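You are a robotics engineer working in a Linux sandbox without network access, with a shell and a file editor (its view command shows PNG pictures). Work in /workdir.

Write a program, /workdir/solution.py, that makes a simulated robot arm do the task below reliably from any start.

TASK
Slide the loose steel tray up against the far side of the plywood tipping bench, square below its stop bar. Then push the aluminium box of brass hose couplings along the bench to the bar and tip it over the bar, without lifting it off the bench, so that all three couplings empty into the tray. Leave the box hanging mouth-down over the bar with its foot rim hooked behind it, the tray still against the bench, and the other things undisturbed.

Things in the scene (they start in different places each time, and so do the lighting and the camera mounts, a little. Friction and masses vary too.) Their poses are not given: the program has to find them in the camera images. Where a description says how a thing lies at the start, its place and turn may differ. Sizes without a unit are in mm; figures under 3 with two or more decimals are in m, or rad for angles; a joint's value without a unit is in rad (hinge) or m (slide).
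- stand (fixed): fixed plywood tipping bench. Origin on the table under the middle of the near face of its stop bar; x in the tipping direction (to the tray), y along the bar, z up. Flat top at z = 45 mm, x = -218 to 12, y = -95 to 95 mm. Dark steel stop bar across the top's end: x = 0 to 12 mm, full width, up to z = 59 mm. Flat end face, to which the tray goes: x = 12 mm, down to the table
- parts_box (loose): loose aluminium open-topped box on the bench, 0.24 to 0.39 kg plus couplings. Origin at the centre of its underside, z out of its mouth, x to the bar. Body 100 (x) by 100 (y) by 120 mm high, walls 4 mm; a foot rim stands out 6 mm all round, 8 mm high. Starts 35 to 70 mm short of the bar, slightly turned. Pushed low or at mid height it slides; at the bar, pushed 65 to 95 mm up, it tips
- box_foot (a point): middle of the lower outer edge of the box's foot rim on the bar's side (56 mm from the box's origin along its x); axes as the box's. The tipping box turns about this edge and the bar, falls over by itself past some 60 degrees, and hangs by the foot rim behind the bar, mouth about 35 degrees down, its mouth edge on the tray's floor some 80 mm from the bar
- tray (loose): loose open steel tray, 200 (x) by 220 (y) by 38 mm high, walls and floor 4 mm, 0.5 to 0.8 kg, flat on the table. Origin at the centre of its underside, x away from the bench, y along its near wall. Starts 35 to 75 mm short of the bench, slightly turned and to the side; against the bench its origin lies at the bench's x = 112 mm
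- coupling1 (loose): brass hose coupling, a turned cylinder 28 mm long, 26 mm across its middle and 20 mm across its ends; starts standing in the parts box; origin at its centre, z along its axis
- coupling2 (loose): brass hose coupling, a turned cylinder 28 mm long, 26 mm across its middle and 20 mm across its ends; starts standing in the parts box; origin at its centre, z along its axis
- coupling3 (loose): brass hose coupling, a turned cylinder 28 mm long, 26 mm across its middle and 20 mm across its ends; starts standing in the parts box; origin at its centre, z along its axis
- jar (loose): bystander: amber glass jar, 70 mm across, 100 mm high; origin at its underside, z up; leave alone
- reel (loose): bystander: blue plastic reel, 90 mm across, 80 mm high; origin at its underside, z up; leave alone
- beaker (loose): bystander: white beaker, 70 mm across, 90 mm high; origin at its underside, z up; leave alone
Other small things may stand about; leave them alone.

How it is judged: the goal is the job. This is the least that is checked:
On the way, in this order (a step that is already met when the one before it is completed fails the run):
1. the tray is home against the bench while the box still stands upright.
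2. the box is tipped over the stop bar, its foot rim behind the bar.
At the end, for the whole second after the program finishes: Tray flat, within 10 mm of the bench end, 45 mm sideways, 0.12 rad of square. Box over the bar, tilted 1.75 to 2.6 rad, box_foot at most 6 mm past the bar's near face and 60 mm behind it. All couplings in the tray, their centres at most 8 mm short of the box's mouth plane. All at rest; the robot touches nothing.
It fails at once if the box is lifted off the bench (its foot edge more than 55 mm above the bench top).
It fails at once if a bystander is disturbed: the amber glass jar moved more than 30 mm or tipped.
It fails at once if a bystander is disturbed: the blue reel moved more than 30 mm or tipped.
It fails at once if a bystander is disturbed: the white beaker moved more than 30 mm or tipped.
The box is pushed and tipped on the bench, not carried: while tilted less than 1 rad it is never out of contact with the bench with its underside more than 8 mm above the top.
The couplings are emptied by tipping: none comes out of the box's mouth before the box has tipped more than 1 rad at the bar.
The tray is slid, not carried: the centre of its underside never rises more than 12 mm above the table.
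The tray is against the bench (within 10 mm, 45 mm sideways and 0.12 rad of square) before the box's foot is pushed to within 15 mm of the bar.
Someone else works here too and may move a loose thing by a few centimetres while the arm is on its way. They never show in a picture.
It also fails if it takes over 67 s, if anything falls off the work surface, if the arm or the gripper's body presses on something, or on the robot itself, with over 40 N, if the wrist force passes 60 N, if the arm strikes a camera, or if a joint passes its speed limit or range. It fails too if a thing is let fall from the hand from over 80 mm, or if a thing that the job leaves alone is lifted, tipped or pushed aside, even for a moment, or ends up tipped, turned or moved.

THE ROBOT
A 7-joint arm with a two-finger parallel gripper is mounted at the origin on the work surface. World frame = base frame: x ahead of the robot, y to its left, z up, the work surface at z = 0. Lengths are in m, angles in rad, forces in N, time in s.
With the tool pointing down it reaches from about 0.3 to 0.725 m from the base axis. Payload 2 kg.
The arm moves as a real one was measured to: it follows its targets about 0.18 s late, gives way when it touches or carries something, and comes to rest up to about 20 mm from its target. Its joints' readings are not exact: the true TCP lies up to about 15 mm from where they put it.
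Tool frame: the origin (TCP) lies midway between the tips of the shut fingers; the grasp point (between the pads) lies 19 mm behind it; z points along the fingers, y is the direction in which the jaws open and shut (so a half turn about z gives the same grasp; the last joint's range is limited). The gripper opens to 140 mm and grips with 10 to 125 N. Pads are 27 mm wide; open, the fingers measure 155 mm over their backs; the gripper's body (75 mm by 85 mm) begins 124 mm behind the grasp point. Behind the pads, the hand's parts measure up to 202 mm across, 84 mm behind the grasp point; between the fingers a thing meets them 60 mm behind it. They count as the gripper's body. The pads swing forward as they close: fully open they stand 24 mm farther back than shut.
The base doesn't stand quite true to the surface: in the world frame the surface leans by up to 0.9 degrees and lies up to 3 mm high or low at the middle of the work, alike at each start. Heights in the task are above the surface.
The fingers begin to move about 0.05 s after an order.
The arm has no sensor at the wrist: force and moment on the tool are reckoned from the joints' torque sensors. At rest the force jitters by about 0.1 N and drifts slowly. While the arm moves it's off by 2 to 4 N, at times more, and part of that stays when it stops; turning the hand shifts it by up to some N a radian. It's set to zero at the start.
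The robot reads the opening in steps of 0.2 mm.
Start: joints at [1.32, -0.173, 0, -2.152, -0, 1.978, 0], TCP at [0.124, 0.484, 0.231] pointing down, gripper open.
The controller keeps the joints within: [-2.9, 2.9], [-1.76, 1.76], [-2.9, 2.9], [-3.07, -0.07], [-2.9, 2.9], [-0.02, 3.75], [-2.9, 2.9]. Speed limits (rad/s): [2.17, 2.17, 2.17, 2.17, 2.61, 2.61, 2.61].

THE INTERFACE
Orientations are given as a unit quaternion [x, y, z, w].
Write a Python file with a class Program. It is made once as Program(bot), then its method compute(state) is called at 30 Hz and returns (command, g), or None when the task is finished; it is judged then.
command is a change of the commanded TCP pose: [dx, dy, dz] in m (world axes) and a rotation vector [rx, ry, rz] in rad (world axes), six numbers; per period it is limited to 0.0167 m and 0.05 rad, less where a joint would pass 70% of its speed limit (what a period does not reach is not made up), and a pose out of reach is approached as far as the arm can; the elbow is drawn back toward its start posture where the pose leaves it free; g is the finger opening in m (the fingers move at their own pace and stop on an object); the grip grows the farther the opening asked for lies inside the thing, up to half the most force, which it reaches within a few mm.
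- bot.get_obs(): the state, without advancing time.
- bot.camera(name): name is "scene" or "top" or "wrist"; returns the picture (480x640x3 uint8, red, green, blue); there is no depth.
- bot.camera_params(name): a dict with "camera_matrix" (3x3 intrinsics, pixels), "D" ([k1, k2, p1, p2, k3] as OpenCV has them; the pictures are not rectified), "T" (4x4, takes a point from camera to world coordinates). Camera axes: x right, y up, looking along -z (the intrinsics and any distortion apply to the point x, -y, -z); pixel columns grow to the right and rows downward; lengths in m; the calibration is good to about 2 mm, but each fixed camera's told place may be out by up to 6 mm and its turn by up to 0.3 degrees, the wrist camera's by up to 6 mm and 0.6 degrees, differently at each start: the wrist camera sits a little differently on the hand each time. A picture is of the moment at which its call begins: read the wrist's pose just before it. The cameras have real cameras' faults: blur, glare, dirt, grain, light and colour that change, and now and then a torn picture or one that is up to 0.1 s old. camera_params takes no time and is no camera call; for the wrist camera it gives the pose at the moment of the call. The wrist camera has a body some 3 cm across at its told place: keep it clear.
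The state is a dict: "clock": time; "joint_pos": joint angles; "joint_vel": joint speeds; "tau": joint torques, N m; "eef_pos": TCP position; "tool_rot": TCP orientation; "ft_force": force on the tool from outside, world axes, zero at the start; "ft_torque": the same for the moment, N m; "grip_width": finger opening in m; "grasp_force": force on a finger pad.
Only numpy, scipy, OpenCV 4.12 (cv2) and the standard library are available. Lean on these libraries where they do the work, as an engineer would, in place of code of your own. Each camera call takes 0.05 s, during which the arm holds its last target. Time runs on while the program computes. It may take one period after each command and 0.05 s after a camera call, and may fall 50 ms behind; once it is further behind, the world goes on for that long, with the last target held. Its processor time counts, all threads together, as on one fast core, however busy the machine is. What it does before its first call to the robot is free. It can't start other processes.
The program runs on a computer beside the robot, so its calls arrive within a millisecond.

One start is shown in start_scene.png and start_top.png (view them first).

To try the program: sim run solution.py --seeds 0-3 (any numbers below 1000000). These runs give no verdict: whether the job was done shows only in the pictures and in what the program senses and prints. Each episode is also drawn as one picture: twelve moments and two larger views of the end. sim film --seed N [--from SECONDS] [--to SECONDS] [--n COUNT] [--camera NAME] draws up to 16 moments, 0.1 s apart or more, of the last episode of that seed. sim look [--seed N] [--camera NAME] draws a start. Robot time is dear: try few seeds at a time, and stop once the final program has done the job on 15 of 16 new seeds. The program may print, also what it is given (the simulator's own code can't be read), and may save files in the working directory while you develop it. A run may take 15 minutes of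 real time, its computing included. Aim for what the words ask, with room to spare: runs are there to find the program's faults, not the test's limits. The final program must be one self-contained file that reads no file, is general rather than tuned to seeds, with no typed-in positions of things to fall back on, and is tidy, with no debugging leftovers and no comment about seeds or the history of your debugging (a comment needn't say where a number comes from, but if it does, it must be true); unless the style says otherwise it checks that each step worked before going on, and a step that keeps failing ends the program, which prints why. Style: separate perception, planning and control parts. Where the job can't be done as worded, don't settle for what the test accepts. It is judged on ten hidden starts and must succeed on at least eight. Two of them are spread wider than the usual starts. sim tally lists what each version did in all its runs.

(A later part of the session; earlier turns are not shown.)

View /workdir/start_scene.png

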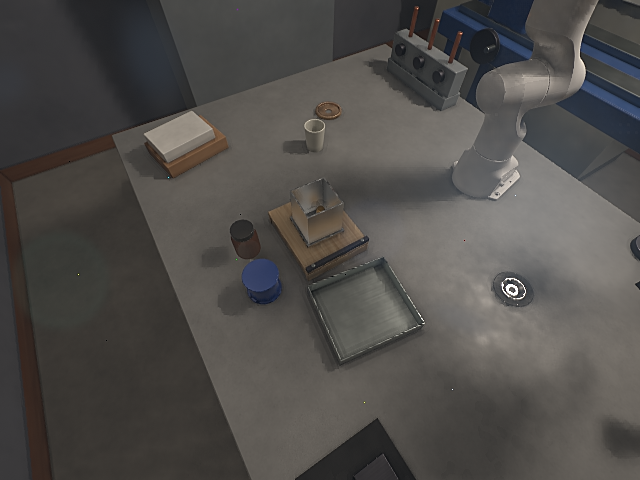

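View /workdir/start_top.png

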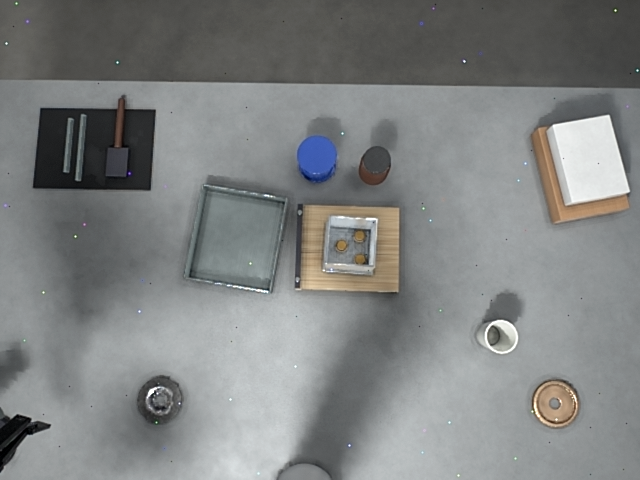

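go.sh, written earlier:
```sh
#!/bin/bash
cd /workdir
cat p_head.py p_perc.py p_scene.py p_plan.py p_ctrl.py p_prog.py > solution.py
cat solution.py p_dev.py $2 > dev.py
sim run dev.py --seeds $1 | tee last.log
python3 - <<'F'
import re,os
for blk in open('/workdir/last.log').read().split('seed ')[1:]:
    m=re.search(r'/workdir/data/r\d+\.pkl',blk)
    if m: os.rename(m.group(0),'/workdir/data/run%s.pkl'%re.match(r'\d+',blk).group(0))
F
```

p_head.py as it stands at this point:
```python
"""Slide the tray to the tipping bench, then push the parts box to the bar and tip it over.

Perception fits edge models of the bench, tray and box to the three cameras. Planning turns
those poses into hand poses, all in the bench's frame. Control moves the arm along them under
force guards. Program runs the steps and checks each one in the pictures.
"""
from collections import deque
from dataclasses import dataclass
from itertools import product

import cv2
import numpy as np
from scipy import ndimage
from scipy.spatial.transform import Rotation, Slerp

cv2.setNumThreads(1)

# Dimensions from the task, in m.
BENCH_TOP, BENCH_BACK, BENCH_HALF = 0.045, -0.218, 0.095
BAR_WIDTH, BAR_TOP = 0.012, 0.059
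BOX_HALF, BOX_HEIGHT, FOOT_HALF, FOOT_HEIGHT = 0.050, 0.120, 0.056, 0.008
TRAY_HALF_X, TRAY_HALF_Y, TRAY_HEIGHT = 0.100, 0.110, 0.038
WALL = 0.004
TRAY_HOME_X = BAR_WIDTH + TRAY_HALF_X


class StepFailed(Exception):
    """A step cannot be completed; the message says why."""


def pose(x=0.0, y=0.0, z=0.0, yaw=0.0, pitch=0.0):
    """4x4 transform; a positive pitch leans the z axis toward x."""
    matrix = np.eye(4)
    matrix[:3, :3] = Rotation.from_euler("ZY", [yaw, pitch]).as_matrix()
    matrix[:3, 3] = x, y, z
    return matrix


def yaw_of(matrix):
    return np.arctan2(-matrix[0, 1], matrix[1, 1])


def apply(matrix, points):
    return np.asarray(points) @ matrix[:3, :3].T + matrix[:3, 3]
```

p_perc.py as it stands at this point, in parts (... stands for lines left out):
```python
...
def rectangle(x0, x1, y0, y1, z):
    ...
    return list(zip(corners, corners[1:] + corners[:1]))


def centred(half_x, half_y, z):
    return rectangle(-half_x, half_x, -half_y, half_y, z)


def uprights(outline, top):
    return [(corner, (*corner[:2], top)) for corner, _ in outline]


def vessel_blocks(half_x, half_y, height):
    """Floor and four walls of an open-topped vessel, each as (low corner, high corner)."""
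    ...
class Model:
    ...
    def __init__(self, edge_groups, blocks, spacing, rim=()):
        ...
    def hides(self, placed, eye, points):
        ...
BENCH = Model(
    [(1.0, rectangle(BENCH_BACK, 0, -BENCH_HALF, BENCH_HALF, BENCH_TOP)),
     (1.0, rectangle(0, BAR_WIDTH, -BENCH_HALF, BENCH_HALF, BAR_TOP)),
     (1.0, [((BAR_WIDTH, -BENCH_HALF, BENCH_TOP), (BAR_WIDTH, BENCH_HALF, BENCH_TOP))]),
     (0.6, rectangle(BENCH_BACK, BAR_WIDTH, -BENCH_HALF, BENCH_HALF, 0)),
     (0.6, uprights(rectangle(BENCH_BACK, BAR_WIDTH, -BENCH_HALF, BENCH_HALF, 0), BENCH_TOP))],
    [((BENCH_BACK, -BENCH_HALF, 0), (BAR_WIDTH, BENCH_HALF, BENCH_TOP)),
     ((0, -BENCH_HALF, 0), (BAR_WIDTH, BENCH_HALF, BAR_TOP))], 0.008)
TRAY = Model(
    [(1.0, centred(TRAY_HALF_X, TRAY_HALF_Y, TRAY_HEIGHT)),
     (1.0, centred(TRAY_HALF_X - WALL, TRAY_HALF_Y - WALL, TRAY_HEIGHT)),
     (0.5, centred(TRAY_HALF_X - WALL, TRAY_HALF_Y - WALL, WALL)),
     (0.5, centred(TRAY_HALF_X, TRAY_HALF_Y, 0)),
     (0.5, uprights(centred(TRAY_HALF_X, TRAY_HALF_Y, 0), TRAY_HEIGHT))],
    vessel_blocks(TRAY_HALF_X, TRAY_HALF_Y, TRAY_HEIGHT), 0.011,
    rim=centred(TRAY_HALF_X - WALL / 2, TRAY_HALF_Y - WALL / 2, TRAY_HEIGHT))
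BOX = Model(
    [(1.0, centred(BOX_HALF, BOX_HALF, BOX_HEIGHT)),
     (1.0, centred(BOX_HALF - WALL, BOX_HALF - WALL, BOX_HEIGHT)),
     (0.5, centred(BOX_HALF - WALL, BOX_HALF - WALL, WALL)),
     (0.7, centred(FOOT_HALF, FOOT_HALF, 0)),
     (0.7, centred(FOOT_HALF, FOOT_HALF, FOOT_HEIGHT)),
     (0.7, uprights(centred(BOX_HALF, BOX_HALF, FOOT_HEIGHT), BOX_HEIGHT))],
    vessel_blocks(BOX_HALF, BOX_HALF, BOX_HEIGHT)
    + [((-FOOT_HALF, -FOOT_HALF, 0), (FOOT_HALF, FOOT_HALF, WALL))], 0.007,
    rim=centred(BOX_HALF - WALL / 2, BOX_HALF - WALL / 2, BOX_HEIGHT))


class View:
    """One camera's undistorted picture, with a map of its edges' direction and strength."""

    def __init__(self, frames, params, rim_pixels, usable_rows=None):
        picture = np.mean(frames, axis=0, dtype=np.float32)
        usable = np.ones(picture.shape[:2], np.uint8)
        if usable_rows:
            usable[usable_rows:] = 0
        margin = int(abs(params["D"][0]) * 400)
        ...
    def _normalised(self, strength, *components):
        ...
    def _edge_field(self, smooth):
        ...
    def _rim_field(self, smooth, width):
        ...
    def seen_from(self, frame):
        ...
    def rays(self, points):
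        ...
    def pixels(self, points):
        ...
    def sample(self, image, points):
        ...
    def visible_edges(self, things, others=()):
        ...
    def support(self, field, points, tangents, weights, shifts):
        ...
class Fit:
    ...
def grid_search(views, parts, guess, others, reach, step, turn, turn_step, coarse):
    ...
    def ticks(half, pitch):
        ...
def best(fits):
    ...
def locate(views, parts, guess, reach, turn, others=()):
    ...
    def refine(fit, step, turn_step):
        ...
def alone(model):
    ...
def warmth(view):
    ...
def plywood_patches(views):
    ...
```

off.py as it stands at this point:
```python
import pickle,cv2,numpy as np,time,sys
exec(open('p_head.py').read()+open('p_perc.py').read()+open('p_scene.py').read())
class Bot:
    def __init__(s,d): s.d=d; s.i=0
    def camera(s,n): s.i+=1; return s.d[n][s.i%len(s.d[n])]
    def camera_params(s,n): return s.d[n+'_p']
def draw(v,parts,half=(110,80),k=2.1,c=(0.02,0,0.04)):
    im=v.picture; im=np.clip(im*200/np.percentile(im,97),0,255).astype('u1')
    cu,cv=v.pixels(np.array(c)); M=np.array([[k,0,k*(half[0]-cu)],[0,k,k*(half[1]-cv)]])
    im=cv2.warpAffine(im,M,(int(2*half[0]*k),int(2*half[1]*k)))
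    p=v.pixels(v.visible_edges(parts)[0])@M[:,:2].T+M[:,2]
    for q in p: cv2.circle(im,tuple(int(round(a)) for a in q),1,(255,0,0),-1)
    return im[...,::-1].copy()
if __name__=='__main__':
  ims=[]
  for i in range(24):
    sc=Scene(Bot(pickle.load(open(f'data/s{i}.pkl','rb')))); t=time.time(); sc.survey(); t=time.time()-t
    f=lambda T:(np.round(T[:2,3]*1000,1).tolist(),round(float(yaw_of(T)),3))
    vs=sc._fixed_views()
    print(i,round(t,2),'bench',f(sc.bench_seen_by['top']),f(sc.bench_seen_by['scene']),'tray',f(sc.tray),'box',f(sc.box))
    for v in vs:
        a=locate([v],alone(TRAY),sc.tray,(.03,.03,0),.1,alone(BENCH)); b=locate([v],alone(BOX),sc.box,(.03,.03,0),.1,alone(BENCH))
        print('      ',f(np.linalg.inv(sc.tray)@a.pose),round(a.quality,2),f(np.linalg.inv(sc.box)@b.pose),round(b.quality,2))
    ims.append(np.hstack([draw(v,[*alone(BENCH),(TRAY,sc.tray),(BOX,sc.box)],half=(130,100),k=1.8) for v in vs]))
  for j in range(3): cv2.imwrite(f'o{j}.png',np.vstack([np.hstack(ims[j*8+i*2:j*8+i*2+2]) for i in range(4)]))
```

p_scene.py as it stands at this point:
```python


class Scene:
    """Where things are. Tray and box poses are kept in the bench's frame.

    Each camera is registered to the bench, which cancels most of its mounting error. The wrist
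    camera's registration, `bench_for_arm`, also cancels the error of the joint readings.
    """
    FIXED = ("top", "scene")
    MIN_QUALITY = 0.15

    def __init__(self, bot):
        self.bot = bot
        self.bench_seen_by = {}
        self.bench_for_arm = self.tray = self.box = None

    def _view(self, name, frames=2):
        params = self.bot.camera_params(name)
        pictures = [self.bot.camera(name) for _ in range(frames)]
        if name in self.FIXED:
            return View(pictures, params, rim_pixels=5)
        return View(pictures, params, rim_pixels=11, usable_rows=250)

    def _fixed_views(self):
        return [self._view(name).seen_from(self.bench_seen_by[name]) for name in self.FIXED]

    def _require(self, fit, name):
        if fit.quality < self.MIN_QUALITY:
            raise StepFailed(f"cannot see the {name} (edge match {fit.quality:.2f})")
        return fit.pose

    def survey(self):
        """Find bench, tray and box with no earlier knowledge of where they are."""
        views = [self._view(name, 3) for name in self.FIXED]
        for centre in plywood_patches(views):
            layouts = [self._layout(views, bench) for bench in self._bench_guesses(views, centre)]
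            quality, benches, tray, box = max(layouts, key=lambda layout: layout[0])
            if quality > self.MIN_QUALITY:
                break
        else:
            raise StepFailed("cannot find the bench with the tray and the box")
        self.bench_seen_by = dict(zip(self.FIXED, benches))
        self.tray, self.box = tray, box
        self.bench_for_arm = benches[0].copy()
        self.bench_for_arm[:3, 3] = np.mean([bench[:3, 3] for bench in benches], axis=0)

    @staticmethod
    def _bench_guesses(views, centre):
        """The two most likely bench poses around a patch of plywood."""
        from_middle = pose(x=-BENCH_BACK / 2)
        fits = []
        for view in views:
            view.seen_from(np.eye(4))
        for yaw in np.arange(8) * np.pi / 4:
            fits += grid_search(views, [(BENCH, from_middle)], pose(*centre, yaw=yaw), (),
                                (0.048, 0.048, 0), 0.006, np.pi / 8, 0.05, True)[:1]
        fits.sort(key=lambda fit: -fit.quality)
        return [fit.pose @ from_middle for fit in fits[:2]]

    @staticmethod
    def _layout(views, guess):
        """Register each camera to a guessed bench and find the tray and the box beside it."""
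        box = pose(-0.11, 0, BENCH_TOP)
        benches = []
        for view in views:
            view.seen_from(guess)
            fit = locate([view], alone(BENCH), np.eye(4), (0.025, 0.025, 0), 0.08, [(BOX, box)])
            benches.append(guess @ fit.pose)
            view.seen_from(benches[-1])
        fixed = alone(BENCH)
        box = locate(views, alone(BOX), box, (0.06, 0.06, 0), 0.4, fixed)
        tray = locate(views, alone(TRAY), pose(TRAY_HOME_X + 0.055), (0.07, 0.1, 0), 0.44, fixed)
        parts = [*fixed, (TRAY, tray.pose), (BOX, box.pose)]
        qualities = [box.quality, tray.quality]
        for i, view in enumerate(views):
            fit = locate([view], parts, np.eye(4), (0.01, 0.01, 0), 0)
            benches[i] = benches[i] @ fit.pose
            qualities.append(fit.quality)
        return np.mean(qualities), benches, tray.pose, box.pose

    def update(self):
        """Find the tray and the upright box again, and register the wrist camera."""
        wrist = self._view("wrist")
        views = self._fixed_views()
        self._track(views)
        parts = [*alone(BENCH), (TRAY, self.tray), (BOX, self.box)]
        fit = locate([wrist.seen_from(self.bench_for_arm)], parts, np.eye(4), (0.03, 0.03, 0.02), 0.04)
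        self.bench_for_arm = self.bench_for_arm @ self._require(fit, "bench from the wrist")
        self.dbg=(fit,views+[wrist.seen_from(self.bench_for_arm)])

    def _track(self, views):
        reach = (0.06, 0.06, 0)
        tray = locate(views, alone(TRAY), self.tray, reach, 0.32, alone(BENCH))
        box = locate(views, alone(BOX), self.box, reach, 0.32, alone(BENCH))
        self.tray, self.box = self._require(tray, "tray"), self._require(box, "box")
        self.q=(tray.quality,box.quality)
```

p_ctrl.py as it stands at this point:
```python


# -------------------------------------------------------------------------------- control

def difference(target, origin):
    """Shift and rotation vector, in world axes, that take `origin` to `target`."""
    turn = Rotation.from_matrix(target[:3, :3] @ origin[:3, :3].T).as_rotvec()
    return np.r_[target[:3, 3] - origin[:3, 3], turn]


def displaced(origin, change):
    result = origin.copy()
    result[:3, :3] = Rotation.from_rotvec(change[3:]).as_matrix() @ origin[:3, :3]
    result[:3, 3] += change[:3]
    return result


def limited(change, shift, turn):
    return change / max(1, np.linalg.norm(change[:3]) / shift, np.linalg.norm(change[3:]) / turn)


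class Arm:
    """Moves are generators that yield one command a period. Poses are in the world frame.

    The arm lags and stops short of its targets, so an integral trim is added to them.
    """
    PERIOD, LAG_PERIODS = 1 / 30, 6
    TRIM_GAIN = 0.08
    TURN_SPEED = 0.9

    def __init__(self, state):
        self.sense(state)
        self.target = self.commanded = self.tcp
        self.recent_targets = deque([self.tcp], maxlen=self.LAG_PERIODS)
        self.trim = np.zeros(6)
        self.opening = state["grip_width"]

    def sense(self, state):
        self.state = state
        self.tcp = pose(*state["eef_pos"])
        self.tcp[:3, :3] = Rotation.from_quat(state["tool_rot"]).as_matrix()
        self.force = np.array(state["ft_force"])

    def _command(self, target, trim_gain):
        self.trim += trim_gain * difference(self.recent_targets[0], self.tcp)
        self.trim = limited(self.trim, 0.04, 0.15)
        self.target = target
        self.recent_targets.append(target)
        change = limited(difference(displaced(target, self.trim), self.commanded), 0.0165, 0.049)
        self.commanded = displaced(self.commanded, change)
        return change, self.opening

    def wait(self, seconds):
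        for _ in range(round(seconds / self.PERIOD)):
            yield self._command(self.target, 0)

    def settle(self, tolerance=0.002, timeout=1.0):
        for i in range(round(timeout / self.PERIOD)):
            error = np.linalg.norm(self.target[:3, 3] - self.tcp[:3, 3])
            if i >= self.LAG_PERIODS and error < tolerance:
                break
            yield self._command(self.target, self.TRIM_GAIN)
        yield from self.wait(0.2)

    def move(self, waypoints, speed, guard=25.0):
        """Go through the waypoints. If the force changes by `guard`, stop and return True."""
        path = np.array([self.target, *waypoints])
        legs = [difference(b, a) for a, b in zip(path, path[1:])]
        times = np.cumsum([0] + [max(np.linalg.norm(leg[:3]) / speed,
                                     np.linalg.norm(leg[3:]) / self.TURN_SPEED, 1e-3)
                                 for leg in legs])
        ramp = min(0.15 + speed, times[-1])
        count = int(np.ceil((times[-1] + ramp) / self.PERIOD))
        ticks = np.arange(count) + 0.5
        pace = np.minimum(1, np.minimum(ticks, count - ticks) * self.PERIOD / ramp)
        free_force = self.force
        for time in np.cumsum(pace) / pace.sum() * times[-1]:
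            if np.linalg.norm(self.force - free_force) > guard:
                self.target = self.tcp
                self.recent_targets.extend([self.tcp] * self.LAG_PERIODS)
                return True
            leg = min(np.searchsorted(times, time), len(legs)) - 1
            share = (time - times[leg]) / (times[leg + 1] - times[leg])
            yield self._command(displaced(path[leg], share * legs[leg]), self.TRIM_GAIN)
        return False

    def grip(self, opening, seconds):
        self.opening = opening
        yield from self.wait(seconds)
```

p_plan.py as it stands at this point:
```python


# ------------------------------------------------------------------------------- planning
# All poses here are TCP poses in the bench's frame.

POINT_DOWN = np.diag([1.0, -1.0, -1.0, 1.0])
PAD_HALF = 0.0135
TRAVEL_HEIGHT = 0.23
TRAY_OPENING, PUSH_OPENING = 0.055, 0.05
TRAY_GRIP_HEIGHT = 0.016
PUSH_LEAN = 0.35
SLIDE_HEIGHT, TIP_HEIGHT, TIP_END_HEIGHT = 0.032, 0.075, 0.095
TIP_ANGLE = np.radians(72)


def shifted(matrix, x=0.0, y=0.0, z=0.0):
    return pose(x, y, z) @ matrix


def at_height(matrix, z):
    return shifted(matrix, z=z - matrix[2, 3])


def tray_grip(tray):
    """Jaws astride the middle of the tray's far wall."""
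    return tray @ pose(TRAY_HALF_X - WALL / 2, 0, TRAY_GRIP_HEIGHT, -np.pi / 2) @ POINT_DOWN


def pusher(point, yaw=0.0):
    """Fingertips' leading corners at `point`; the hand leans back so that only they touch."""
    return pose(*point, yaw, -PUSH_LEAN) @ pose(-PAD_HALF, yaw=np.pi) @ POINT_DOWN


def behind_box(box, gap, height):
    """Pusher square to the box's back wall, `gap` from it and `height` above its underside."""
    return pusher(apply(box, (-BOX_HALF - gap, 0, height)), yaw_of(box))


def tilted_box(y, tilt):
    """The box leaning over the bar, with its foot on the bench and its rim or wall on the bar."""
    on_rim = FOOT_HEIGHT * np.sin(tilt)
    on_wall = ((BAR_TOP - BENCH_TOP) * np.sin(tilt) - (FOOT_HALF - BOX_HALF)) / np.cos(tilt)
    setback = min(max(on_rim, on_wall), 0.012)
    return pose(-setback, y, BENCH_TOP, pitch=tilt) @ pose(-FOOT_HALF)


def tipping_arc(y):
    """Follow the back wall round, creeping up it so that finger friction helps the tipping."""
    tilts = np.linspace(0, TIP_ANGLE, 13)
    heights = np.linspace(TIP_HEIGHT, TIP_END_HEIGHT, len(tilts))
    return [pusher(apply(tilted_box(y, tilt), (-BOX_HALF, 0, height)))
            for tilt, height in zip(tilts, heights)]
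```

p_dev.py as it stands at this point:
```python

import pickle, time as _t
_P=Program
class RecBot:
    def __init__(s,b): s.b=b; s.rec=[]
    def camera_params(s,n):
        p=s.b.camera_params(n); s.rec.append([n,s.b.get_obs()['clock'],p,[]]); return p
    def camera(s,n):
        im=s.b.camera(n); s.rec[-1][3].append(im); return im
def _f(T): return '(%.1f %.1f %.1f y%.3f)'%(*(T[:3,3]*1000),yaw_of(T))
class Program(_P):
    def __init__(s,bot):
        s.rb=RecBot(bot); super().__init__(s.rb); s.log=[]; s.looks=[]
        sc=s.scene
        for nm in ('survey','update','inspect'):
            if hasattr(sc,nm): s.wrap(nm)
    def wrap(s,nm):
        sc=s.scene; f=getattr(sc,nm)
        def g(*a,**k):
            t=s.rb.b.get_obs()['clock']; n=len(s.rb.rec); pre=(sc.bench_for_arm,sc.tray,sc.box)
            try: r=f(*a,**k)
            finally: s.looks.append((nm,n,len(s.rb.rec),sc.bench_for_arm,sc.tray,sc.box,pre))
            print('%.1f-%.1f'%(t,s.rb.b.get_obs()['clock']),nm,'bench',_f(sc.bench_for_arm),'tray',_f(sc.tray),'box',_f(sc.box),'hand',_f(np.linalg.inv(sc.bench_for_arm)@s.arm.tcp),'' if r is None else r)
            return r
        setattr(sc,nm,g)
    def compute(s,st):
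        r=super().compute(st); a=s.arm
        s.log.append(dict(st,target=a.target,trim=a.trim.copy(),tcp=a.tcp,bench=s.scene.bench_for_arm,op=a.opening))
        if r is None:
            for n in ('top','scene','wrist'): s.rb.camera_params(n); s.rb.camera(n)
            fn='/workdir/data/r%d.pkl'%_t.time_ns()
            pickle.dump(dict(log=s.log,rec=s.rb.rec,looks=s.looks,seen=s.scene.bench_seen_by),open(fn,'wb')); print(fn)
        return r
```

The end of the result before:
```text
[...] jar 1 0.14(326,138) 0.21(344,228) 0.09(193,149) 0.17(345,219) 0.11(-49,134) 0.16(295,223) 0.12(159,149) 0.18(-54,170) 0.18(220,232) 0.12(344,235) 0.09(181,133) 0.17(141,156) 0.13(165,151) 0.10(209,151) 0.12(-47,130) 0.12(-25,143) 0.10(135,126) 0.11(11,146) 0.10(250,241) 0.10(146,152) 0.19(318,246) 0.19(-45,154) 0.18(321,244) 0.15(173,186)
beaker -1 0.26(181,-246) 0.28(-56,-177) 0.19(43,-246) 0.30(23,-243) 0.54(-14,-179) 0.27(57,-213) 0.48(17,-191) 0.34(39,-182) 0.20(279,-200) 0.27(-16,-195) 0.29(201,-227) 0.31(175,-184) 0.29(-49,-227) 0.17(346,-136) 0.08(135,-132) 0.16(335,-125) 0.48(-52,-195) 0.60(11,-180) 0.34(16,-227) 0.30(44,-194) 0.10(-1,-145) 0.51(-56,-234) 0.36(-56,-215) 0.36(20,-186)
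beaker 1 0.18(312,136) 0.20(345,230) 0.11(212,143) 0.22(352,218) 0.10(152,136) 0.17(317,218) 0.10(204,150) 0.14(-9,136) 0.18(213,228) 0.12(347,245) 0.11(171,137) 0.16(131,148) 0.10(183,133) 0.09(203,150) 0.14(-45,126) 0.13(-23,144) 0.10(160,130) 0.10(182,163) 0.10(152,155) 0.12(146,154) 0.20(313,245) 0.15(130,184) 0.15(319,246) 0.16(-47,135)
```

```bash
cd /workdir; sim film --seed 3 --from 31.2 --to 32.7 --n 16 --camera scene
```

```text
picture: /workdir/pics/part_0_3.png
```

View /workdir/pics/part_0_3.png

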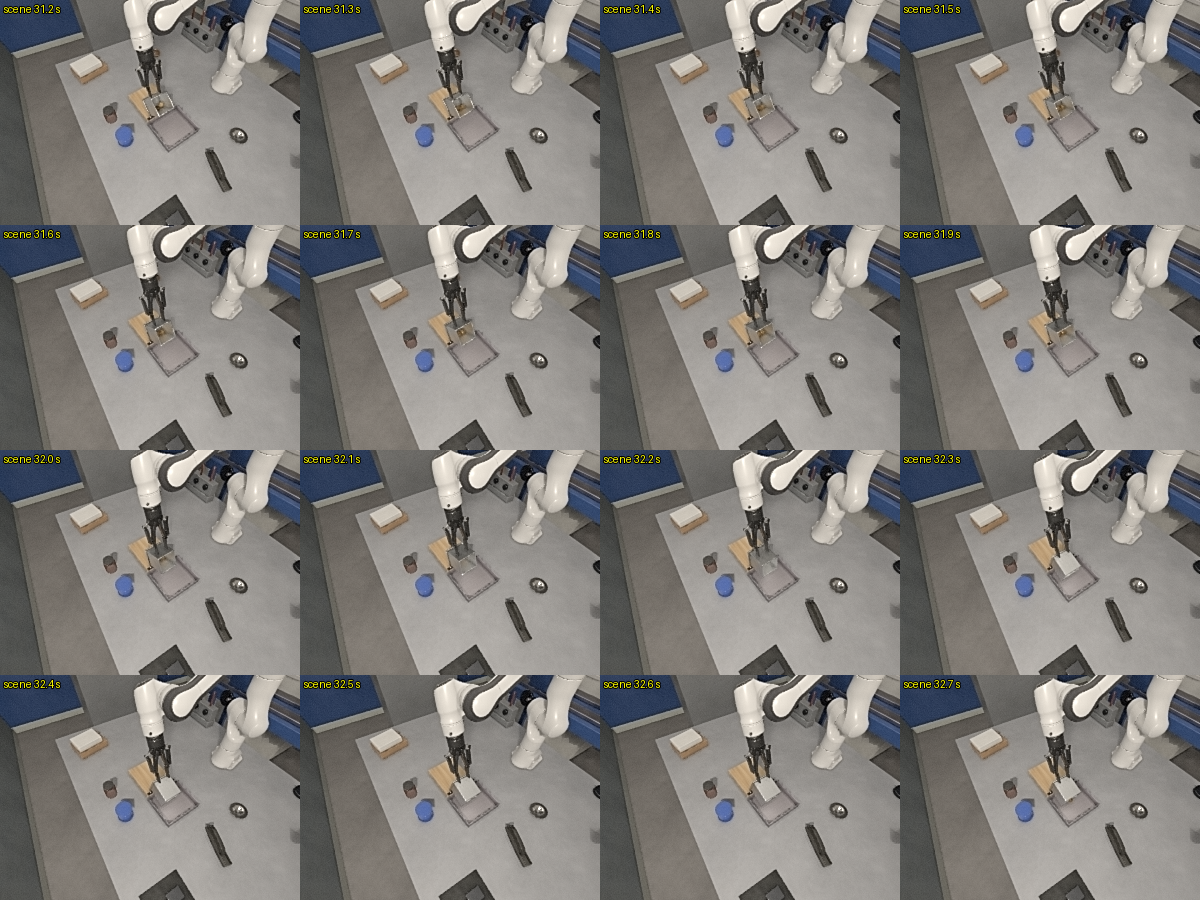

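```bash
cd /workdir; python3 - <<'E'
def R(a,b):
    global s
    assert a in s,a
    s=s.replace(a,b)
s=open('p_head.py').read()
s=s.rstrip()+'''


def box_on_bar(y, tilt):
    """The box's pose at any stage of its way over the bar."""
    bar_height, rim = BAR_TOP - BENCH_TOP, FOOT_HALF - BOX_HALF
    if tilt > np.pi / 2:  # Hanging: wall on the bar's far edge, mouth edge on the tray's floor.
        mouth_x = BAR_WIDTH - (BAR_TOP - WALL) * np.tan(tilt)
        return pose(mouth_x, y, WALL, pitch=tilt) @ pose(-BOX_HALF, 0, -BOX_HEIGHT)
    lean = min(tilt, np.pi / 3)  # Up to here the foot stays down, then the wall rolls on the bar.
    setback = max(FOOT_HEIGHT * np.sin(lean), (bar_height * np.sin(lean) - rim) / np.cos(lean))
    roll = pose(0, y, BAR_TOP, pitch=tilt - lean)
    return roll @ pose(-setback, 0, -bar_height, pitch=lean) @ pose(-FOOT_HALF)


'''
R('''def apply(''','''def tilt_of(matrix):
    return np.arccos(np.clip(matrix[2, 2], -1, 1))


def apply(''')
R("WALL = 0.004","WALL, COUPLING_RADIUS, COUPLINGS = 0.004, 0.013, 3")
R("Rotation, Slerp","Rotation")
open('p_head.py','w').write(s)

s=open('p_perc.py').read()
R('''def uprights(''','''def ring(radius, z):
    corners = [(radius * np.cos(a), radius * np.sin(a), z) for a in np.linspace(0, 2 * np.pi, 25)]
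    return list(zip(corners, corners[1:]))


def uprights(''')
R('''

class View:''','''

def round_model(top_radius, base_radius, height):
    core = 0.7 * base_radius
    return Model([(1.0, ring(top_radius, height)), (0.5, ring(base_radius, 0))],
                 [((-core, -core, 0), (core, core, height))], 0.008)


# Reel, jar and beaker, each with the radius to keep clear.
BYSTANDERS = [(round_model(0.045, 0.045, 0.08), 0.045), (round_model(0.031, 0.035, 0.1), 0.035),
              (round_model(0.035, 0.028, 0.09), 0.035)]


class View:''')
s+='''

def count_couplings(view, tray, box):
    """Number of coupling-sized brass patches that this camera sees on the tray's floor."""
    cell, inset = 0.002, WALL + 0.003
    x, y = np.meshgrid(np.arange(inset - TRAY_HALF_X, TRAY_HALF_X - inset, cell),
                       np.arange(inset - TRAY_HALF_Y, TRAY_HALF_Y - inset, cell))
    plane = apply(tray, np.dstack([x, y, np.full_like(x, WALL + COUPLING_RADIUS)]))
    warm = view.sample(warmth(view), plane)
    brass = warm > max(0.15, 0.35 * np.percentile(warm, 99.5))
    for model, placed in ((BOX, box), (BENCH, np.eye(4))):
        brass &= ~model.hides(placed, view.pose[:3, 3], plane.reshape(-1, 3)).reshape(x.shape)
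    radius = COUPLING_RADIUS / cell
    brass, count = brass.astype(np.float32), 0
    while count < COUPLINGS:
        _, density, _, centre = cv2.minMaxLoc(cv2.GaussianBlur(brass, (0, 0), radius / 2))
        if density < 0.45:
            break
        cv2.circle(brass, centre, round(1.3 * radius), 0, -1)
        count += 1
    return count
'''
open('p_perc.py','w').write(s)

s=open('p_scene.py').read()
s=s[:s.index("    def update")]+'''    def update(self):
        """Find the tray and the upright box again, and register the wrist camera."""
        wrist = self._view("wrist").seen_from(self.bench_for_arm)
        self.views = self._fixed_views()
        self.box = self._track(BOX, self.box, "box", alone(BENCH))
        self.tray = self._track(TRAY, self.tray, "tray", [*alone(BENCH), (BOX, self.box)])
        parts = [*alone(BENCH), (TRAY, self.tray), (BOX, self.box)]
        fit = locate([wrist], parts, np.eye(4), (0.03, 0.03, 0.02), 0.04)
        self.bench_for_arm = self.bench_for_arm @ self._require(fit, "work from the wrist")

    def inspect(self):
        """Find how far over the bar the box is, from upright to hanging, and find the tray."""
        self.views = self._fixed_views()
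        others = [*alone(BENCH), (TRAY, self.tray)]
        tilts = [0, *np.arange(0.9, 1.55, 0.08), *np.arange(2.04, 2.45, 0.04)]
        rough = [grid_search(self.views, alone(BOX), box_on_bar(self.box[1, 3], tilt), others,
                             (0.012, 0.028, 0), 0.004, 0.12, 0.06, True)[0] for tilt in tilts]
        rough.sort(key=lambda fit: -fit.quality)
        fit = best(locate(self.views, alone(BOX), fit.pose, (0.005, 0.005, 0), 0.04, others)
                   for fit in rough[:3])
        self.box = self._require(fit, "box")
        self.tray = self._track(TRAY, self.tray, "tray", [*alone(BENCH), (BOX, self.box)])

    def _track(self, model, last_pose, name, others):
        fit = locate(self.views, alone(model), last_pose, (0.06, 0.06, 0), 0.32, others)
        return self._require(fit, name)

    def bystanders(self):
        """(position, radius) of the bystanders near the tray's way, in the latest pictures."""
        others = [*alone(BENCH), (TRAY, self.tray), (BOX, self.box)]
        found = []
        for (model, radius), side in product(BYSTANDERS, (-1, 1)):
            fit = locate(self.views, alone(model), pose(0.15, side * 0.19), (0.22, 0.07, 0), 0,
                         others)
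            if fit.quality > self.BYSTANDER_QUALITY:
                found.append((fit.pose[:3, 3], radius))
        return found

    def couplings_in_tray(self):
        return max(count_couplings(view, self.tray, self.box) for view in self.views)
'''
R("MIN_QUALITY = 0.15","MIN_QUALITY, BYSTANDER_QUALITY = 0.2, 0.45")
R("        self.bench_seen_by = {}\n","        self.bench_seen_by, self.views = {}, []\n")
R("""            raise StepFailed(f"cannot see the {name} (edge match {fit.quality:.2f})")
""","""            raise StepFailed(f"cannot see the {name} (edge match {fit.quality:.2f})")
""")
open('p_scene.py','w').write(s)

s=open('p_ctrl.py').read()
R("        self.trim = np.zeros(6)\n","        self.trim = self.free_trim = np.zeros(6)\n")
R("        self.trim += trim_gain * difference(self.recent_targets[0], self.tcp)\n        self.trim = limited(self.trim, 0.04, 0.15)",
  "        error = difference(self.recent_targets[0], self.tcp)\n        self.trim = limited(self.trim + trim_gain * error, 0.04, 0.15)")
R("""        yield from self.wait(0.2)
""","""        yield from self.wait(0.2)

    def settle_in_free_space(self):
        yield from self.settle()
        self.free_trim = self.trim

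    def relax(self):
        \"\"\"Stop pressing: stay where the hand is, without the trim built up in contact.\"\"\"
        self.target, self.trim = self.tcp, self.free_trim
        self.recent_targets.extend([self.tcp] * self.LAG_PERIODS)
        yield from self.wait(0.4)
""")
R("""                self.target = self.tcp
                self.recent_targets.extend([self.tcp] * self.LAG_PERIODS)
""","""                yield from self.relax()
""")
R("        free_force = self.force\n","        free_force = self.force\n        trim_gain = self.TRIM_GAIN * min(1, 0.12 / speed)\n")
R("share * legs[leg]), self.TRIM_GAIN)","share * legs[leg]), trim_gain)")
R("speed, guard=25.0)","speed, guard)")
open('p_ctrl.py','w').write(s)
E
cat > p_plan.py <<'E'


# ------------------------------------------------------------------------------- planning
# Poses here are in the bench's frame.

POINT_DOWN = np.diag([1.0, -1.0, -1.0, 1.0])
PAD_HALF = 0.0135
TRAY_OPENING, PUSH_OPENING = 0.055, 0.05
TRAVEL_HEIGHT, TRAY_LOOK_HEIGHT, TRAY_GRIP_HEIGHT = 0.22, 0.075, 0.018
SEATING_GAP = 0.012
BYSTANDER_CLEARANCE = 0.015
PUSH_LEAN, PUSH_END_LEAN = 0.35, 0.1
SLIDE_HEIGHT, TIP_HEIGHT, TIP_END_HEIGHT = 0.032, 0.075, 0.102
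TIP_ANGLES = np.radians([74, 81, 88])


def shifted(matrix, x=0.0, y=0.0, z=0.0):
    return pose(x, y, z) @ matrix


def at_height(matrix, z):
    return shifted(matrix, z=z - matrix[2, 3])


def tray_grip(tray):
    """Jaws astride the middle of the tray's far wall."""
    return tray @ pose(TRAY_HALF_X - WALL / 2, 0, TRAY_GRIP_HEIGHT, -np.pi / 2) @ POINT_DOWN


def tray_clearance(route, bystanders):
    """Least gap between the tray and any bystander along a route of (x, y, yaw) rows."""
    gap = np.inf
    for start, end in zip(route, route[1:]):
        for (x, y, yaw), (position, radius) in product(np.linspace(start, end, 8), bystanders):
            local = apply(pose(yaw=-yaw), position - (x, y, 0))[:2]
            outside = np.maximum(np.abs(local) - (TRAY_HALF_X, TRAY_HALF_Y), 0)
            gap = min(gap, np.linalg.norm(outside) - radius)
    return gap


def tray_route(tray, bystanders):
    """Tray poses (waypoint, just short of home, home), as central as the bystanders allow."""
    start = np.array([*tray[:2, 3], yaw_of(tray)])
    wanted = min(BYSTANDER_CLEARANCE, tray_clearance([start, start], bystanders))
    for y in sorted(np.linspace(-0.03, 0.03, 13), key=abs):
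        short = np.array([TRAY_HOME_X + SEATING_GAP, y, 0])
        for via in ((start + short) / 2, (start[0], y, 0), (short[0], start[1], 0)):
            route = np.array([start, via, short, (TRAY_HOME_X, y, 0)])
            if tray_clearance(route, bystanders) >= wanted:
                return [pose(x, y, 0, yaw) for x, y, yaw in route[1:]]
    raise StepFailed("a bystander stands where the tray has to go")


def tray_is_home(tray):
    return (abs(tray[0, 3] - TRAY_HOME_X) < 0.006 and abs(tray[1, 3]) < 0.038
            and abs(yaw_of(tray)) < 0.05)


def pusher(point, yaw=0.0, lean=PUSH_LEAN):
    """Fingertips' leading corners at `point`; the hand leans back so that only they touch."""
    return pose(*point, yaw, -lean) @ pose(-PAD_HALF, yaw=np.pi) @ POINT_DOWN


def behind_box(box, gap, height):
    """Pusher square to the box's back wall, `gap` from it and `height` above its underside."""
    return pusher(apply(box, (-BOX_HALF - gap, 0, height)), yaw_of(box))


def box_goal(box, tray):
    """The box upright at the bar, steered toward the tray's middle as far as a push allows."""
    sideways = 0.25 * abs(box[0, 3] + FOOT_HALF)
    return box_on_bar(box[1, 3] + np.clip(tray[1, 3] - box[1, 3], -sideways, sideways), 0)


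def box_is_at_bar(box):
    return box[0, 3] + FOOT_HALF > -0.005 and abs(yaw_of(box)) < 0.06


def box_is_hanging(box):
    foot = apply(box, (FOOT_HALF, 0, 0))
    return 1.75 < tilt_of(box) < 2.6 and -0.06 < foot[0] < 0.006


def tipping_arc(y, start, end):
    """Follow the back wall round, creeping up it so that finger friction helps the tipping.

    The hand comes upright on the way, which keeps it clear of the foot as that swings over.
    """
    arc = []
    for tilt in np.linspace(start, end, 13):
        progress = min(1, tilt / TIP_ANGLES[0])
        height = TIP_HEIGHT + progress * (TIP_END_HEIGHT - TIP_HEIGHT)
        lean = PUSH_LEAN + progress * (PUSH_END_LEAN - PUSH_LEAN)
        arc.append(pusher(apply(box_on_bar(y, tilt), (-BOX_HALF, 0, height)), lean=lean))
    return arc
E
cat > p_prog.py <<'E'


# ----------------------------------------------------------------------------------- task

class Program:
    ATTEMPTS = 3
    TOUCH_FORCE, BLOCKED_FORCE = 9.0, 22.0

    def __init__(self, bot):
        self.scene = Scene(bot)
        self.arm = None
        self.steps = self._job()

    def compute(self, state):
        self.arm = self.arm or Arm(state)
        self.arm.sense(state)
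        try:
            return next(self.steps, None)
        except StepFailed as failure:
            print("Stopped:", failure)
            return None

    def _job(self):
        self.scene.survey()
        yield from self._retry(self._slide_tray_home, "the tray will not go against the bench")
        yield from self._retry(self._push_box_to_bar, "the box will not go to the bar")
        yield from self._tip_box()
        yield from self._check_result()

    def _retry(self, step, complaint):
        for _ in range(self.ATTEMPTS):
            if (yield from step()):
                return
        raise StepFailed(complaint)

    # Motion in the bench's frame.

    def _hand(self):
        return np.linalg.inv(self.scene.bench_for_arm) @ self.arm.tcp

    def _move_until_touch(self, waypoints, speed, force=TOUCH_FORCE):
        frame = self.scene.bench_for_arm
        return (yield from self.arm.move([frame @ p for p in waypoints], speed, force))

    def _move(self, waypoints, speed):
        if (yield from self._move_until_touch(waypoints, speed, self.BLOCKED_FORCE)):
            raise StepFailed("the hand met something in its way")

    def _travel_and_look(self, goal):
        """Go to `goal`, over the top of everything unless it is close by, and look."""
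        hand = self._hand()
        waypoints = [goal]
        if np.linalg.norm(goal[:2, 3] - hand[:2, 3]) > 0.1:
            waypoints.insert(0, at_height(goal, TRAVEL_HEIGHT))
            if hand[2, 3] < TRAVEL_HEIGHT - 0.02:
                waypoints.insert(0, at_height(hand, TRAVEL_HEIGHT))
        yield from self._move(waypoints, 0.3)
        yield from self._look()

    def _look(self):
        yield from self.arm.settle_in_free_space()
        self.scene.update()

    def _lower(self, waypoints, speed):
        """Come down through the waypoints; False if the fingers land on something."""
        if (yield from self._move_until_touch(waypoints, speed, 12.0)):
            return False
        yield from self.arm.settle()
        return self._hand()[2, 3] < waypoints[-1][2, 3] + 0.008

    def _rise(self, height):
        yield from self._move([at_height(self._hand(), height)], 0.15)

    # The steps.

    def _slide_tray_home(self):
        scene, arm = self.scene, self.arm
        arm.opening = TRAY_OPENING
        yield from self._travel_and_look(at_height(tray_grip(scene.tray), TRAY_LOOK_HEIGHT))
        grip = tray_grip(scene.tray)
        if np.linalg.norm(grip[:2, 3] - self._hand()[:2, 3]) > 0.018:
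            yield from self._travel_and_look(at_height(grip, TRAY_LOOK_HEIGHT))
            grip = tray_grip(scene.tray)
        if (yield from self._lower([at_height(grip, TRAY_LOOK_HEIGHT - 0.015), grip], 0.06)):
            yield from arm.grip(0, 0.7)
            if arm.state["grip_width"] > 0.001 and arm.state["grasp_force"] > 10:
                yield from self._drag_tray()
            yield from arm.grip(TRAY_OPENING, 0.4)
        yield from arm.relax()
        yield from self._rise(TRAY_LOOK_HEIGHT)
        yield from self._look()
        return tray_is_home(scene.tray)

    def _drag_tray(self):
        scene = self.scene
        scene.update()
        via, short, home = tray_route(scene.tray, scene.bystanders())
        hold = np.linalg.inv(scene.tray) @ self._hand()
        if not (yield from self._move_until_touch([via @ hold, short @ hold], 0.045, 18.0)):
            yield from self.arm.settle(timeout=0.5)
            yield from self._move_until_touch([shifted(home, -0.02) @ hold], 0.02, 8.0)
        yield from self.arm.relax()

    def _push_box_to_bar(self):
        scene, arm = self.scene, self.arm
        arm.opening = PUSH_OPENING
        yield from self._travel_and_look(at_height(behind_box(scene.box, 0.03, 0), TRAVEL_HEIGHT))
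        descent = [behind_box(scene.box, 0.03, z) for z in (BOX_HEIGHT + 0.03, SLIDE_HEIGHT)]
        lowered = yield from self._lower(descent, 0.1)
        scene.update()
        offset = (np.linalg.inv(scene.box) @ self._hand())[:3, 3]
        if not lowered or offset[0] > -BOX_HALF or not tray_is_home(scene.tray):
            yield from self._rise(TRAVEL_HEIGHT)
            if not tray_is_home(scene.tray):
                yield from self._retry(self._slide_tray_home, "the tray will not stay in place")
            return False
        goal = box_goal(scene.box, scene.tray)
        way = [behind_box(scene.box, 0.012, SLIDE_HEIGHT), behind_box(scene.box, 0, SLIDE_HEIGHT),
               behind_box(goal, 0.005, SLIDE_HEIGHT)]
        if not (yield from self._move_until_touch(way, 0.045, 12.0)):
            yield from self._move_until_touch([behind_box(goal, -0.02, SLIDE_HEIGHT)], 0.02, 6.0)
        yield from arm.relax()
        yield from self._move([behind_box(goal, 0.02, SLIDE_HEIGHT),
                               behind_box(goal, 0.02, TIP_HEIGHT)], 0.06)
        yield from self._look()
        if box_is_at_bar(scene.box) and tray_is_home(scene.tray):
            return True
        yield from self._rise(TRAVEL_HEIGHT)
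        return False

    def _tip_box(self):
        scene = self.scene
        y = scene.box[1, 3]
        for start, end in zip([0, *TIP_ANGLES], TIP_ANGLES):
            yield from self._move(tipping_arc(y, start, end), 0.06)
            yield from self.arm.wait(0.8)
            scene.inspect()
            if tilt_of(scene.box) > np.pi / 2:
                break
        yield from self._move([at_height(self._hand(), TRAVEL_HEIGHT),
                               pusher((-0.12, 0, TRAVEL_HEIGHT))], 0.15)
        yield from self.arm.wait(1.0)

    def _check_result(self):
        scene = self.scene
        scene.inspect()
        if not box_is_hanging(scene.box):
            raise StepFailed("the box is not hanging over the bar")
        if not tray_is_home(scene.tray):
            raise StepFailed("the tray has moved off the bench")
        seen = scene.couplings_in_tray()
        print(f"Tray home, box hanging, {seen} of {COUPLINGS} couplings in sight in the tray.")
E
python3 - <<'E'
s=open('/workdir/p_dev.py').read()
s=s.replace("'' if r is None else r)","'tilt %.2f'%tilt_of(sc.box),'q',np.round(s.q,2)); s.q.clear()")
s=s.replace("        for nm in ('survey'","        s.q=[]; rq=sc._require\n        def req(f,n): s.q.append(f.quality); return rq(f,n)\n        sc._require=req\n        for nm in ('survey'")
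open('/workdir/p_dev.py','w').write(s)
E
time ./go.sh 0,7,8,21
```

```text
seed 0: ran (23.23 s, 1.42 s of it while the program computed)
  peaks (forces smoothed over 0.04 s; joint_speed as a share of its limit): {'wrist_N': 16.59, 'joint_speed': 0.26}
  printed:
    0.0-0.8 survey bench (479.5 -35.5 0.0 y1.253) tray (181.0 17.5 0.0 y0.068) box (-107.0 17.5 45.0 y-0.144) hand (382.1 499.8 229.6 y-3.075) tilt 0.00 q []
    4.7-5.2 update bench (496.9 -40.2 -24.5 y1.253) tray (180.5 18.0 0.0 y0.072) box (-107.0 17.0 45.0 y-0.144) hand (280.0 45.1 99.5 y1.624) tilt 0.00 q [0.45 0.41 0.43]
    6.6-7.0 update bench (485.7 -48.6 -37.5 y1.241) tray (181.0 18.0 0.0 y0.072) box (-107.0 17.0 45.0 y-0.144) hand (292.3 17.1 87.4 y1.664) tilt 0.00 q [0.47 0.4  0.36]
    10.4-10.8 update bench (496.5 -38.6 -29.0 y1.253) tray (180.5 18.0 0.0 y0.068) box (-107.0 17.0 45.0 y-0.140) hand (266.3 25.8 66.1 y1.646) tilt 0.00 q [0.48 0.38 0.39]
    12.2-12.6 update bench (498.8 -41.4 -25.5 y1.241) tray (181.0 18.0 0.0 y0.072) box (-107.0 17.5 45.0 y-0.144) hand (278.9 33.1 75.0 y1.650) tilt 0.00 q [0.48 0.4  0.4 ]
    16.0-16.4 update bench (495.9 -40.4 -25.0 y1.249) tray (181.0 18.0 0.0 y0.072) box (-107.0 17.0 45.0 y-0.144) hand (275.5 23.1 75.3 y1.629) tilt 0.00 q [0.49 0.41 0.43]
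    17.4-17.8 update bench (495.9 -40.4 -25.5 y1.249) tray (181.0 18.0 0.0 y0.068) box (-107.0 17.0 45.0 y-0.144) hand (279.0 25.0 75.5 y1.636) tilt 0.00 q [0.49 0.41 0.4 ]
    21.4-21.8 update bench (501.3 -40.1 -23.5 y1.249) tray (180.5 18.0 0.0 y0.072) box (-107.0 17.0 45.0 y-0.140) hand (271.0 36.2 72.4 y1.638) tilt 0.00 q [0.47 0.39 0.42]
    Stopped: the tray will not go against the bench
    /workdir/data/r1799222214329239828.pkl
seed 7: stopped at 38.32 s: the program stopped with an error, or used up its computing time (38.32 s, 1.78 s of it while the program computed)
  peaks (forces smoothed over 0.04 s; joint_speed as a share of its limit): {'wrist_N': 11.42, 'joint_speed': 0.52}
  printed:
    Traceback (most recent call last):
      File "/workdir/dev.py", line 840, in compute
        r=super().compute(st); a=s.arm
      File "/workdir/dev.py", line 676, in compute
        return next(self.steps, None)
      File "/workdir/dev.py", line 686, in _job
        yield from self._check_result()
    TypeError: 'NoneType' object is not iterable
    0.0-0.9 survey bench (611.2 45.0 0.0 y1.395) tray (160.0 14.5 0.0 y0.100) box (-98.0 -1.0 45.0 y-0.060) hand (346.4 556.6 229.6 y3.067) tilt 0.00 q []
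    4.9-5.3 update bench (621.2 41.2 10.0 y1.383) tray (160.0 14.5 0.0 y0.096) box (-98.5 -1.0 45.0 y-0.060) hand (258.9 40.2 64.6 y1.686) tilt 0.00 q [0.76 0.51 0.74]
    8.3-8.8 update bench (620.3 41.9 9.5 y1.379) tray (158.0 14.5 0.0 y0.100) box (-98.5 -1.0 45.0 y-0.060) hand (259.7 21.0 16.9 y1.670) tilt 0.00 q [0.76 0.47 0.71]
    15.6-16.1 update bench (618.4 32.1 -0.5 y1.379) tray (113.5 -0.5 0.0 y0.004) box (-98.5 -1.0 45.0 y-0.060) hand (223.1 -1.6 84.2 y1.575) tilt 0.00 q [0.75 0.43 0.63]
    20.0-20.6 update bench (616.1 36.1 4.0 y1.379) tray (113.5 -0.5 0.0 y0.004) box (-98.0 -1.0 45.0 y-0.064) hand (-190.7 3.5 215.4 y-0.071) tilt 0.00 q [0.75 0.65 0.59]
    23.4-23.9 update bench (616.8 39.5 6.5 y1.387) tray (113.5 -0.5 0.0 y0.004) box (-98.0 -1.0 45.0 y-0.064) hand (-192.7 4.8 69.3 y-0.071) tilt 0.00 q [0.75 0.65 0.54]
    30.0-30.5 update bench (616.6 38.5 6.0 y1.375) tray (113.5 -0.5 0.0 y0.004) box (-56.0 4.0 45.0 y0.004) hand (-138.3 -2.4 118.6 y0.021) tilt 0.00 q [0.72 0.64 0.64]
    34.9-35.3 inspect bench (616.6 38.5 6.0 y1.375) tray (113.5 -0.5 0.0 y0.004) box (19.0 4.5 115.0 y0.004) hand (41.2 2.8 175.7 y-0.001) tilt 2.20 q [0.3  0.44]
    38.0-38.3 inspect bench (616.6 38.5 6.0 y1.375) tray (113.5 -0.5 0.0 y0.004) box (18.3 4.5 112.3 y0.008) hand (-133.3 6.0 218.0 y0.002) tilt 2.16 q [0.59 0.65]
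    Tray home, box hanging, 3 of 3 couplings in sight in the tray.
seed 8: stopped at 37.58 s: the program stopped with an error, or used up its computing time (37.58 s, 1.62 s of it while the program computed)
  peaks (forces smoothed over 0.04 s; joint_speed as a share of its limit): {'wrist_N': 12.6, 'joint_speed': 0.43}
  printed:
    Traceback (most recent call last):
      File "/workdir/dev.py", line 840, in compute
        r=super().compute(st); a=s.arm
      File "/workdir/dev.py", line 676, in compute
        return next(self.steps, None)
      File "/workdir/dev.py", line 686, in _job
        yield from self._check_result()
    TypeError: 'NoneType' object is not iterable
    0.0-0.8 survey bench (548.8 172.4 0.0 y1.751) tray (182.5 -3.5 0.0 y-0.036) box (-122.0 0.0 45.0 y-0.064) hand (382.1 362.3 229.6 y2.711) tilt 0.00 q []
    4.2-4.7 update bench (551.3 172.4 9.0 y1.731) tray (182.5 -3.5 0.0 y-0.036) box (-122.0 0.0 45.0 y-0.068) hand (283.6 4.6 65.8 y1.545) tilt 0.00 q [0.66 0.71 0.81]
    7.0-7.5 update bench (551.3 172.9 8.5 y1.735) tray (180.5 -3.5 0.0 y-0.044) box (-122.0 0.0 45.0 y-0.068) hand (282.4 -10.8 19.2 y1.534) tilt 0.00 q [0.67 0.66 0.79]
    14.4-14.9 update bench (555.9 169.1 18.0 y1.735) tray (117.0 3.0 0.0 y0.000) box (-122.0 0.0 45.0 y-0.068) hand (218.2 4.9 64.6 y1.581) tilt 0.00 q [0.66 0.46 0.69]
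    18.9-19.4 update bench (552.2 167.0 -5.0 y1.731) tray (112.5 3.0 0.0 y0.000) box (-122.0 0.0 45.0 y-0.068) hand (-210.5 -1.3 243.8 y-0.074) tilt 0.00 q [0.62 0.66 0.53]
    22.5-23.0 update bench (551.4 168.9 5.0 y1.739) tray (112.5 3.0 0.0 y0.000) box (-122.0 0.0 45.0 y-0.068) hand (-215.3 4.7 62.5 y-0.076) tilt 0.00 q [0.65 0.64 0.52]
    29.3-29.8 update bench (551.2 167.3 6.5 y1.739) tray (112.5 3.0 0.0 y0.000) box (-56.0 2.0 45.0 y0.004) hand (-137.2 3.3 114.1 y0.008) tilt 0.00 q [0.54 0.64 0.52]
    34.2-34.5 inspect bench (551.2 167.3 6.5 y1.739) tray (112.5 2.5 0.0 y0.000) box (21.5 1.5 115.0 y-0.004) hand (40.6 6.2 178.9 y0.000) tilt 2.20 q [0.24 0.45]
    37.3-37.6 inspect bench (551.2 167.3 6.5 y1.739) tray (113.0 2.5 0.0 y0.004) box (21.5 1.0 115.0 y-0.000) hand (-132.3 1.6 213.4 y0.002) tilt 2.20 q [0.64 0.69]
    Tray home, box hanging, 3 of 3 couplings in sight in the tray.
seed 21: stopped at 36.82 s: the program stopped with an error, or used up its computing time (36.82 s, 1.65 s of it while the program computed)
  peaks (forces smoothed over 0.04 s; joint_speed as a share of its limit): {'wrist_N': 10.86, 'joint_speed': 0.42}
  printed:
    Traceback (most recent call last):
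      File "/workdir/dev.py", line 840, in compute
        r=super().compute(st); a=s.arm
      File "/workdir/dev.py", line 676, in compute
        return next(self.steps, None)
      File "/workdir/dev.py", line 686, in _job
        yield from self._check_result()
    TypeError: 'NoneType' object is not iterable
    0.0-0.9 survey bench (559.0 -26.3 0.0 y1.305) tray (174.0 19.0 0.0 y-0.112) box (-92.0 8.0 45.0 y0.048) hand (377.5 553.8 229.6 y-3.126) tilt 0.00 q []
    4.9-5.3 update bench (562.4 -30.9 8.0 y1.293) tray (175.0 18.5 0.0 y-0.120) box (-92.5 8.0 45.0 y0.052) hand (275.9 18.5 66.7 y1.468) tilt 0.00 q [0.61 0.39 0.64]
    8.0-8.4 update bench (560.9 -28.9 7.5 y1.301) tray (174.5 19.0 0.0 y-0.124) box (-92.5 8.0 45.0 y0.052) hand (272.4 1.0 17.5 y1.445) tilt 0.00 q [0.61 0.42 0.57]
    15.2-15.6 update bench (564.4 -31.4 7.0 y1.293) tray (115.0 6.5 0.0 y0.004) box (-92.5 8.0 45.0 y0.052) hand (214.5 8.2 74.6 y1.580) tilt 0.00 q [0.55 0.35 0.62]
    19.3-19.7 update bench (562.8 -35.1 5.0 y1.285) tray (115.5 6.5 0.0 y0.004) box (-92.5 8.0 45.0 y0.052) hand (-180.9 -0.4 221.8 y0.050) tilt 0.00 q [0.58 0.64 0.66]
    22.6-23.1 update bench (563.2 -32.1 5.5 y1.289) tray (115.5 6.5 0.0 y0.004) box (-92.5 8.0 45.0 y0.052) hand (-186.4 1.4 71.4 y0.048) tilt 0.00 q [0.58 0.64 0.62]
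    28.6-29.0 update bench (563.4 -33.2 6.5 y1.289) tray (115.5 6.5 0.0 y0.004) box (-56.0 8.5 45.0 y-0.008) hand (-137.6 8.4 115.1 y0.009) tilt 0.00 q [0.6  0.64 0.66]
    33.4-33.7 inspect bench (563.4 -33.2 6.5 y1.289) tray (115.0 6.5 0.0 y0.004) box (18.3 9.5 112.3 y-0.016) hand (41.3 10.3 175.9 y0.002) tilt 2.16 q [0.31 0.46]
    36.5-36.8 inspect bench (563.4 -33.2 6.5 y1.289) tray (115.5 6.5 0.0 y0.000) box (19.0 9.0 115.0 y-0.012) hand (-132.4 9.4 215.0 y-0.000) tilt 2.20 q [0.6  0.67]
    Tray home, box hanging, 3 of 3 couplings in sight in the tray.
seed 0 drawn, picture: /workdir/pics/film_29_0.png
seed 7 drawn, picture: /workdir/pics/film_29_7.png
seed 8 drawn, picture: /workdir/pics/film_29_8.png
seed 21 drawn, picture: /workdir/pics/film_29_21.png
4 run

real	1m34.446s
user	0m0.101s
sys	0m0.034s
```

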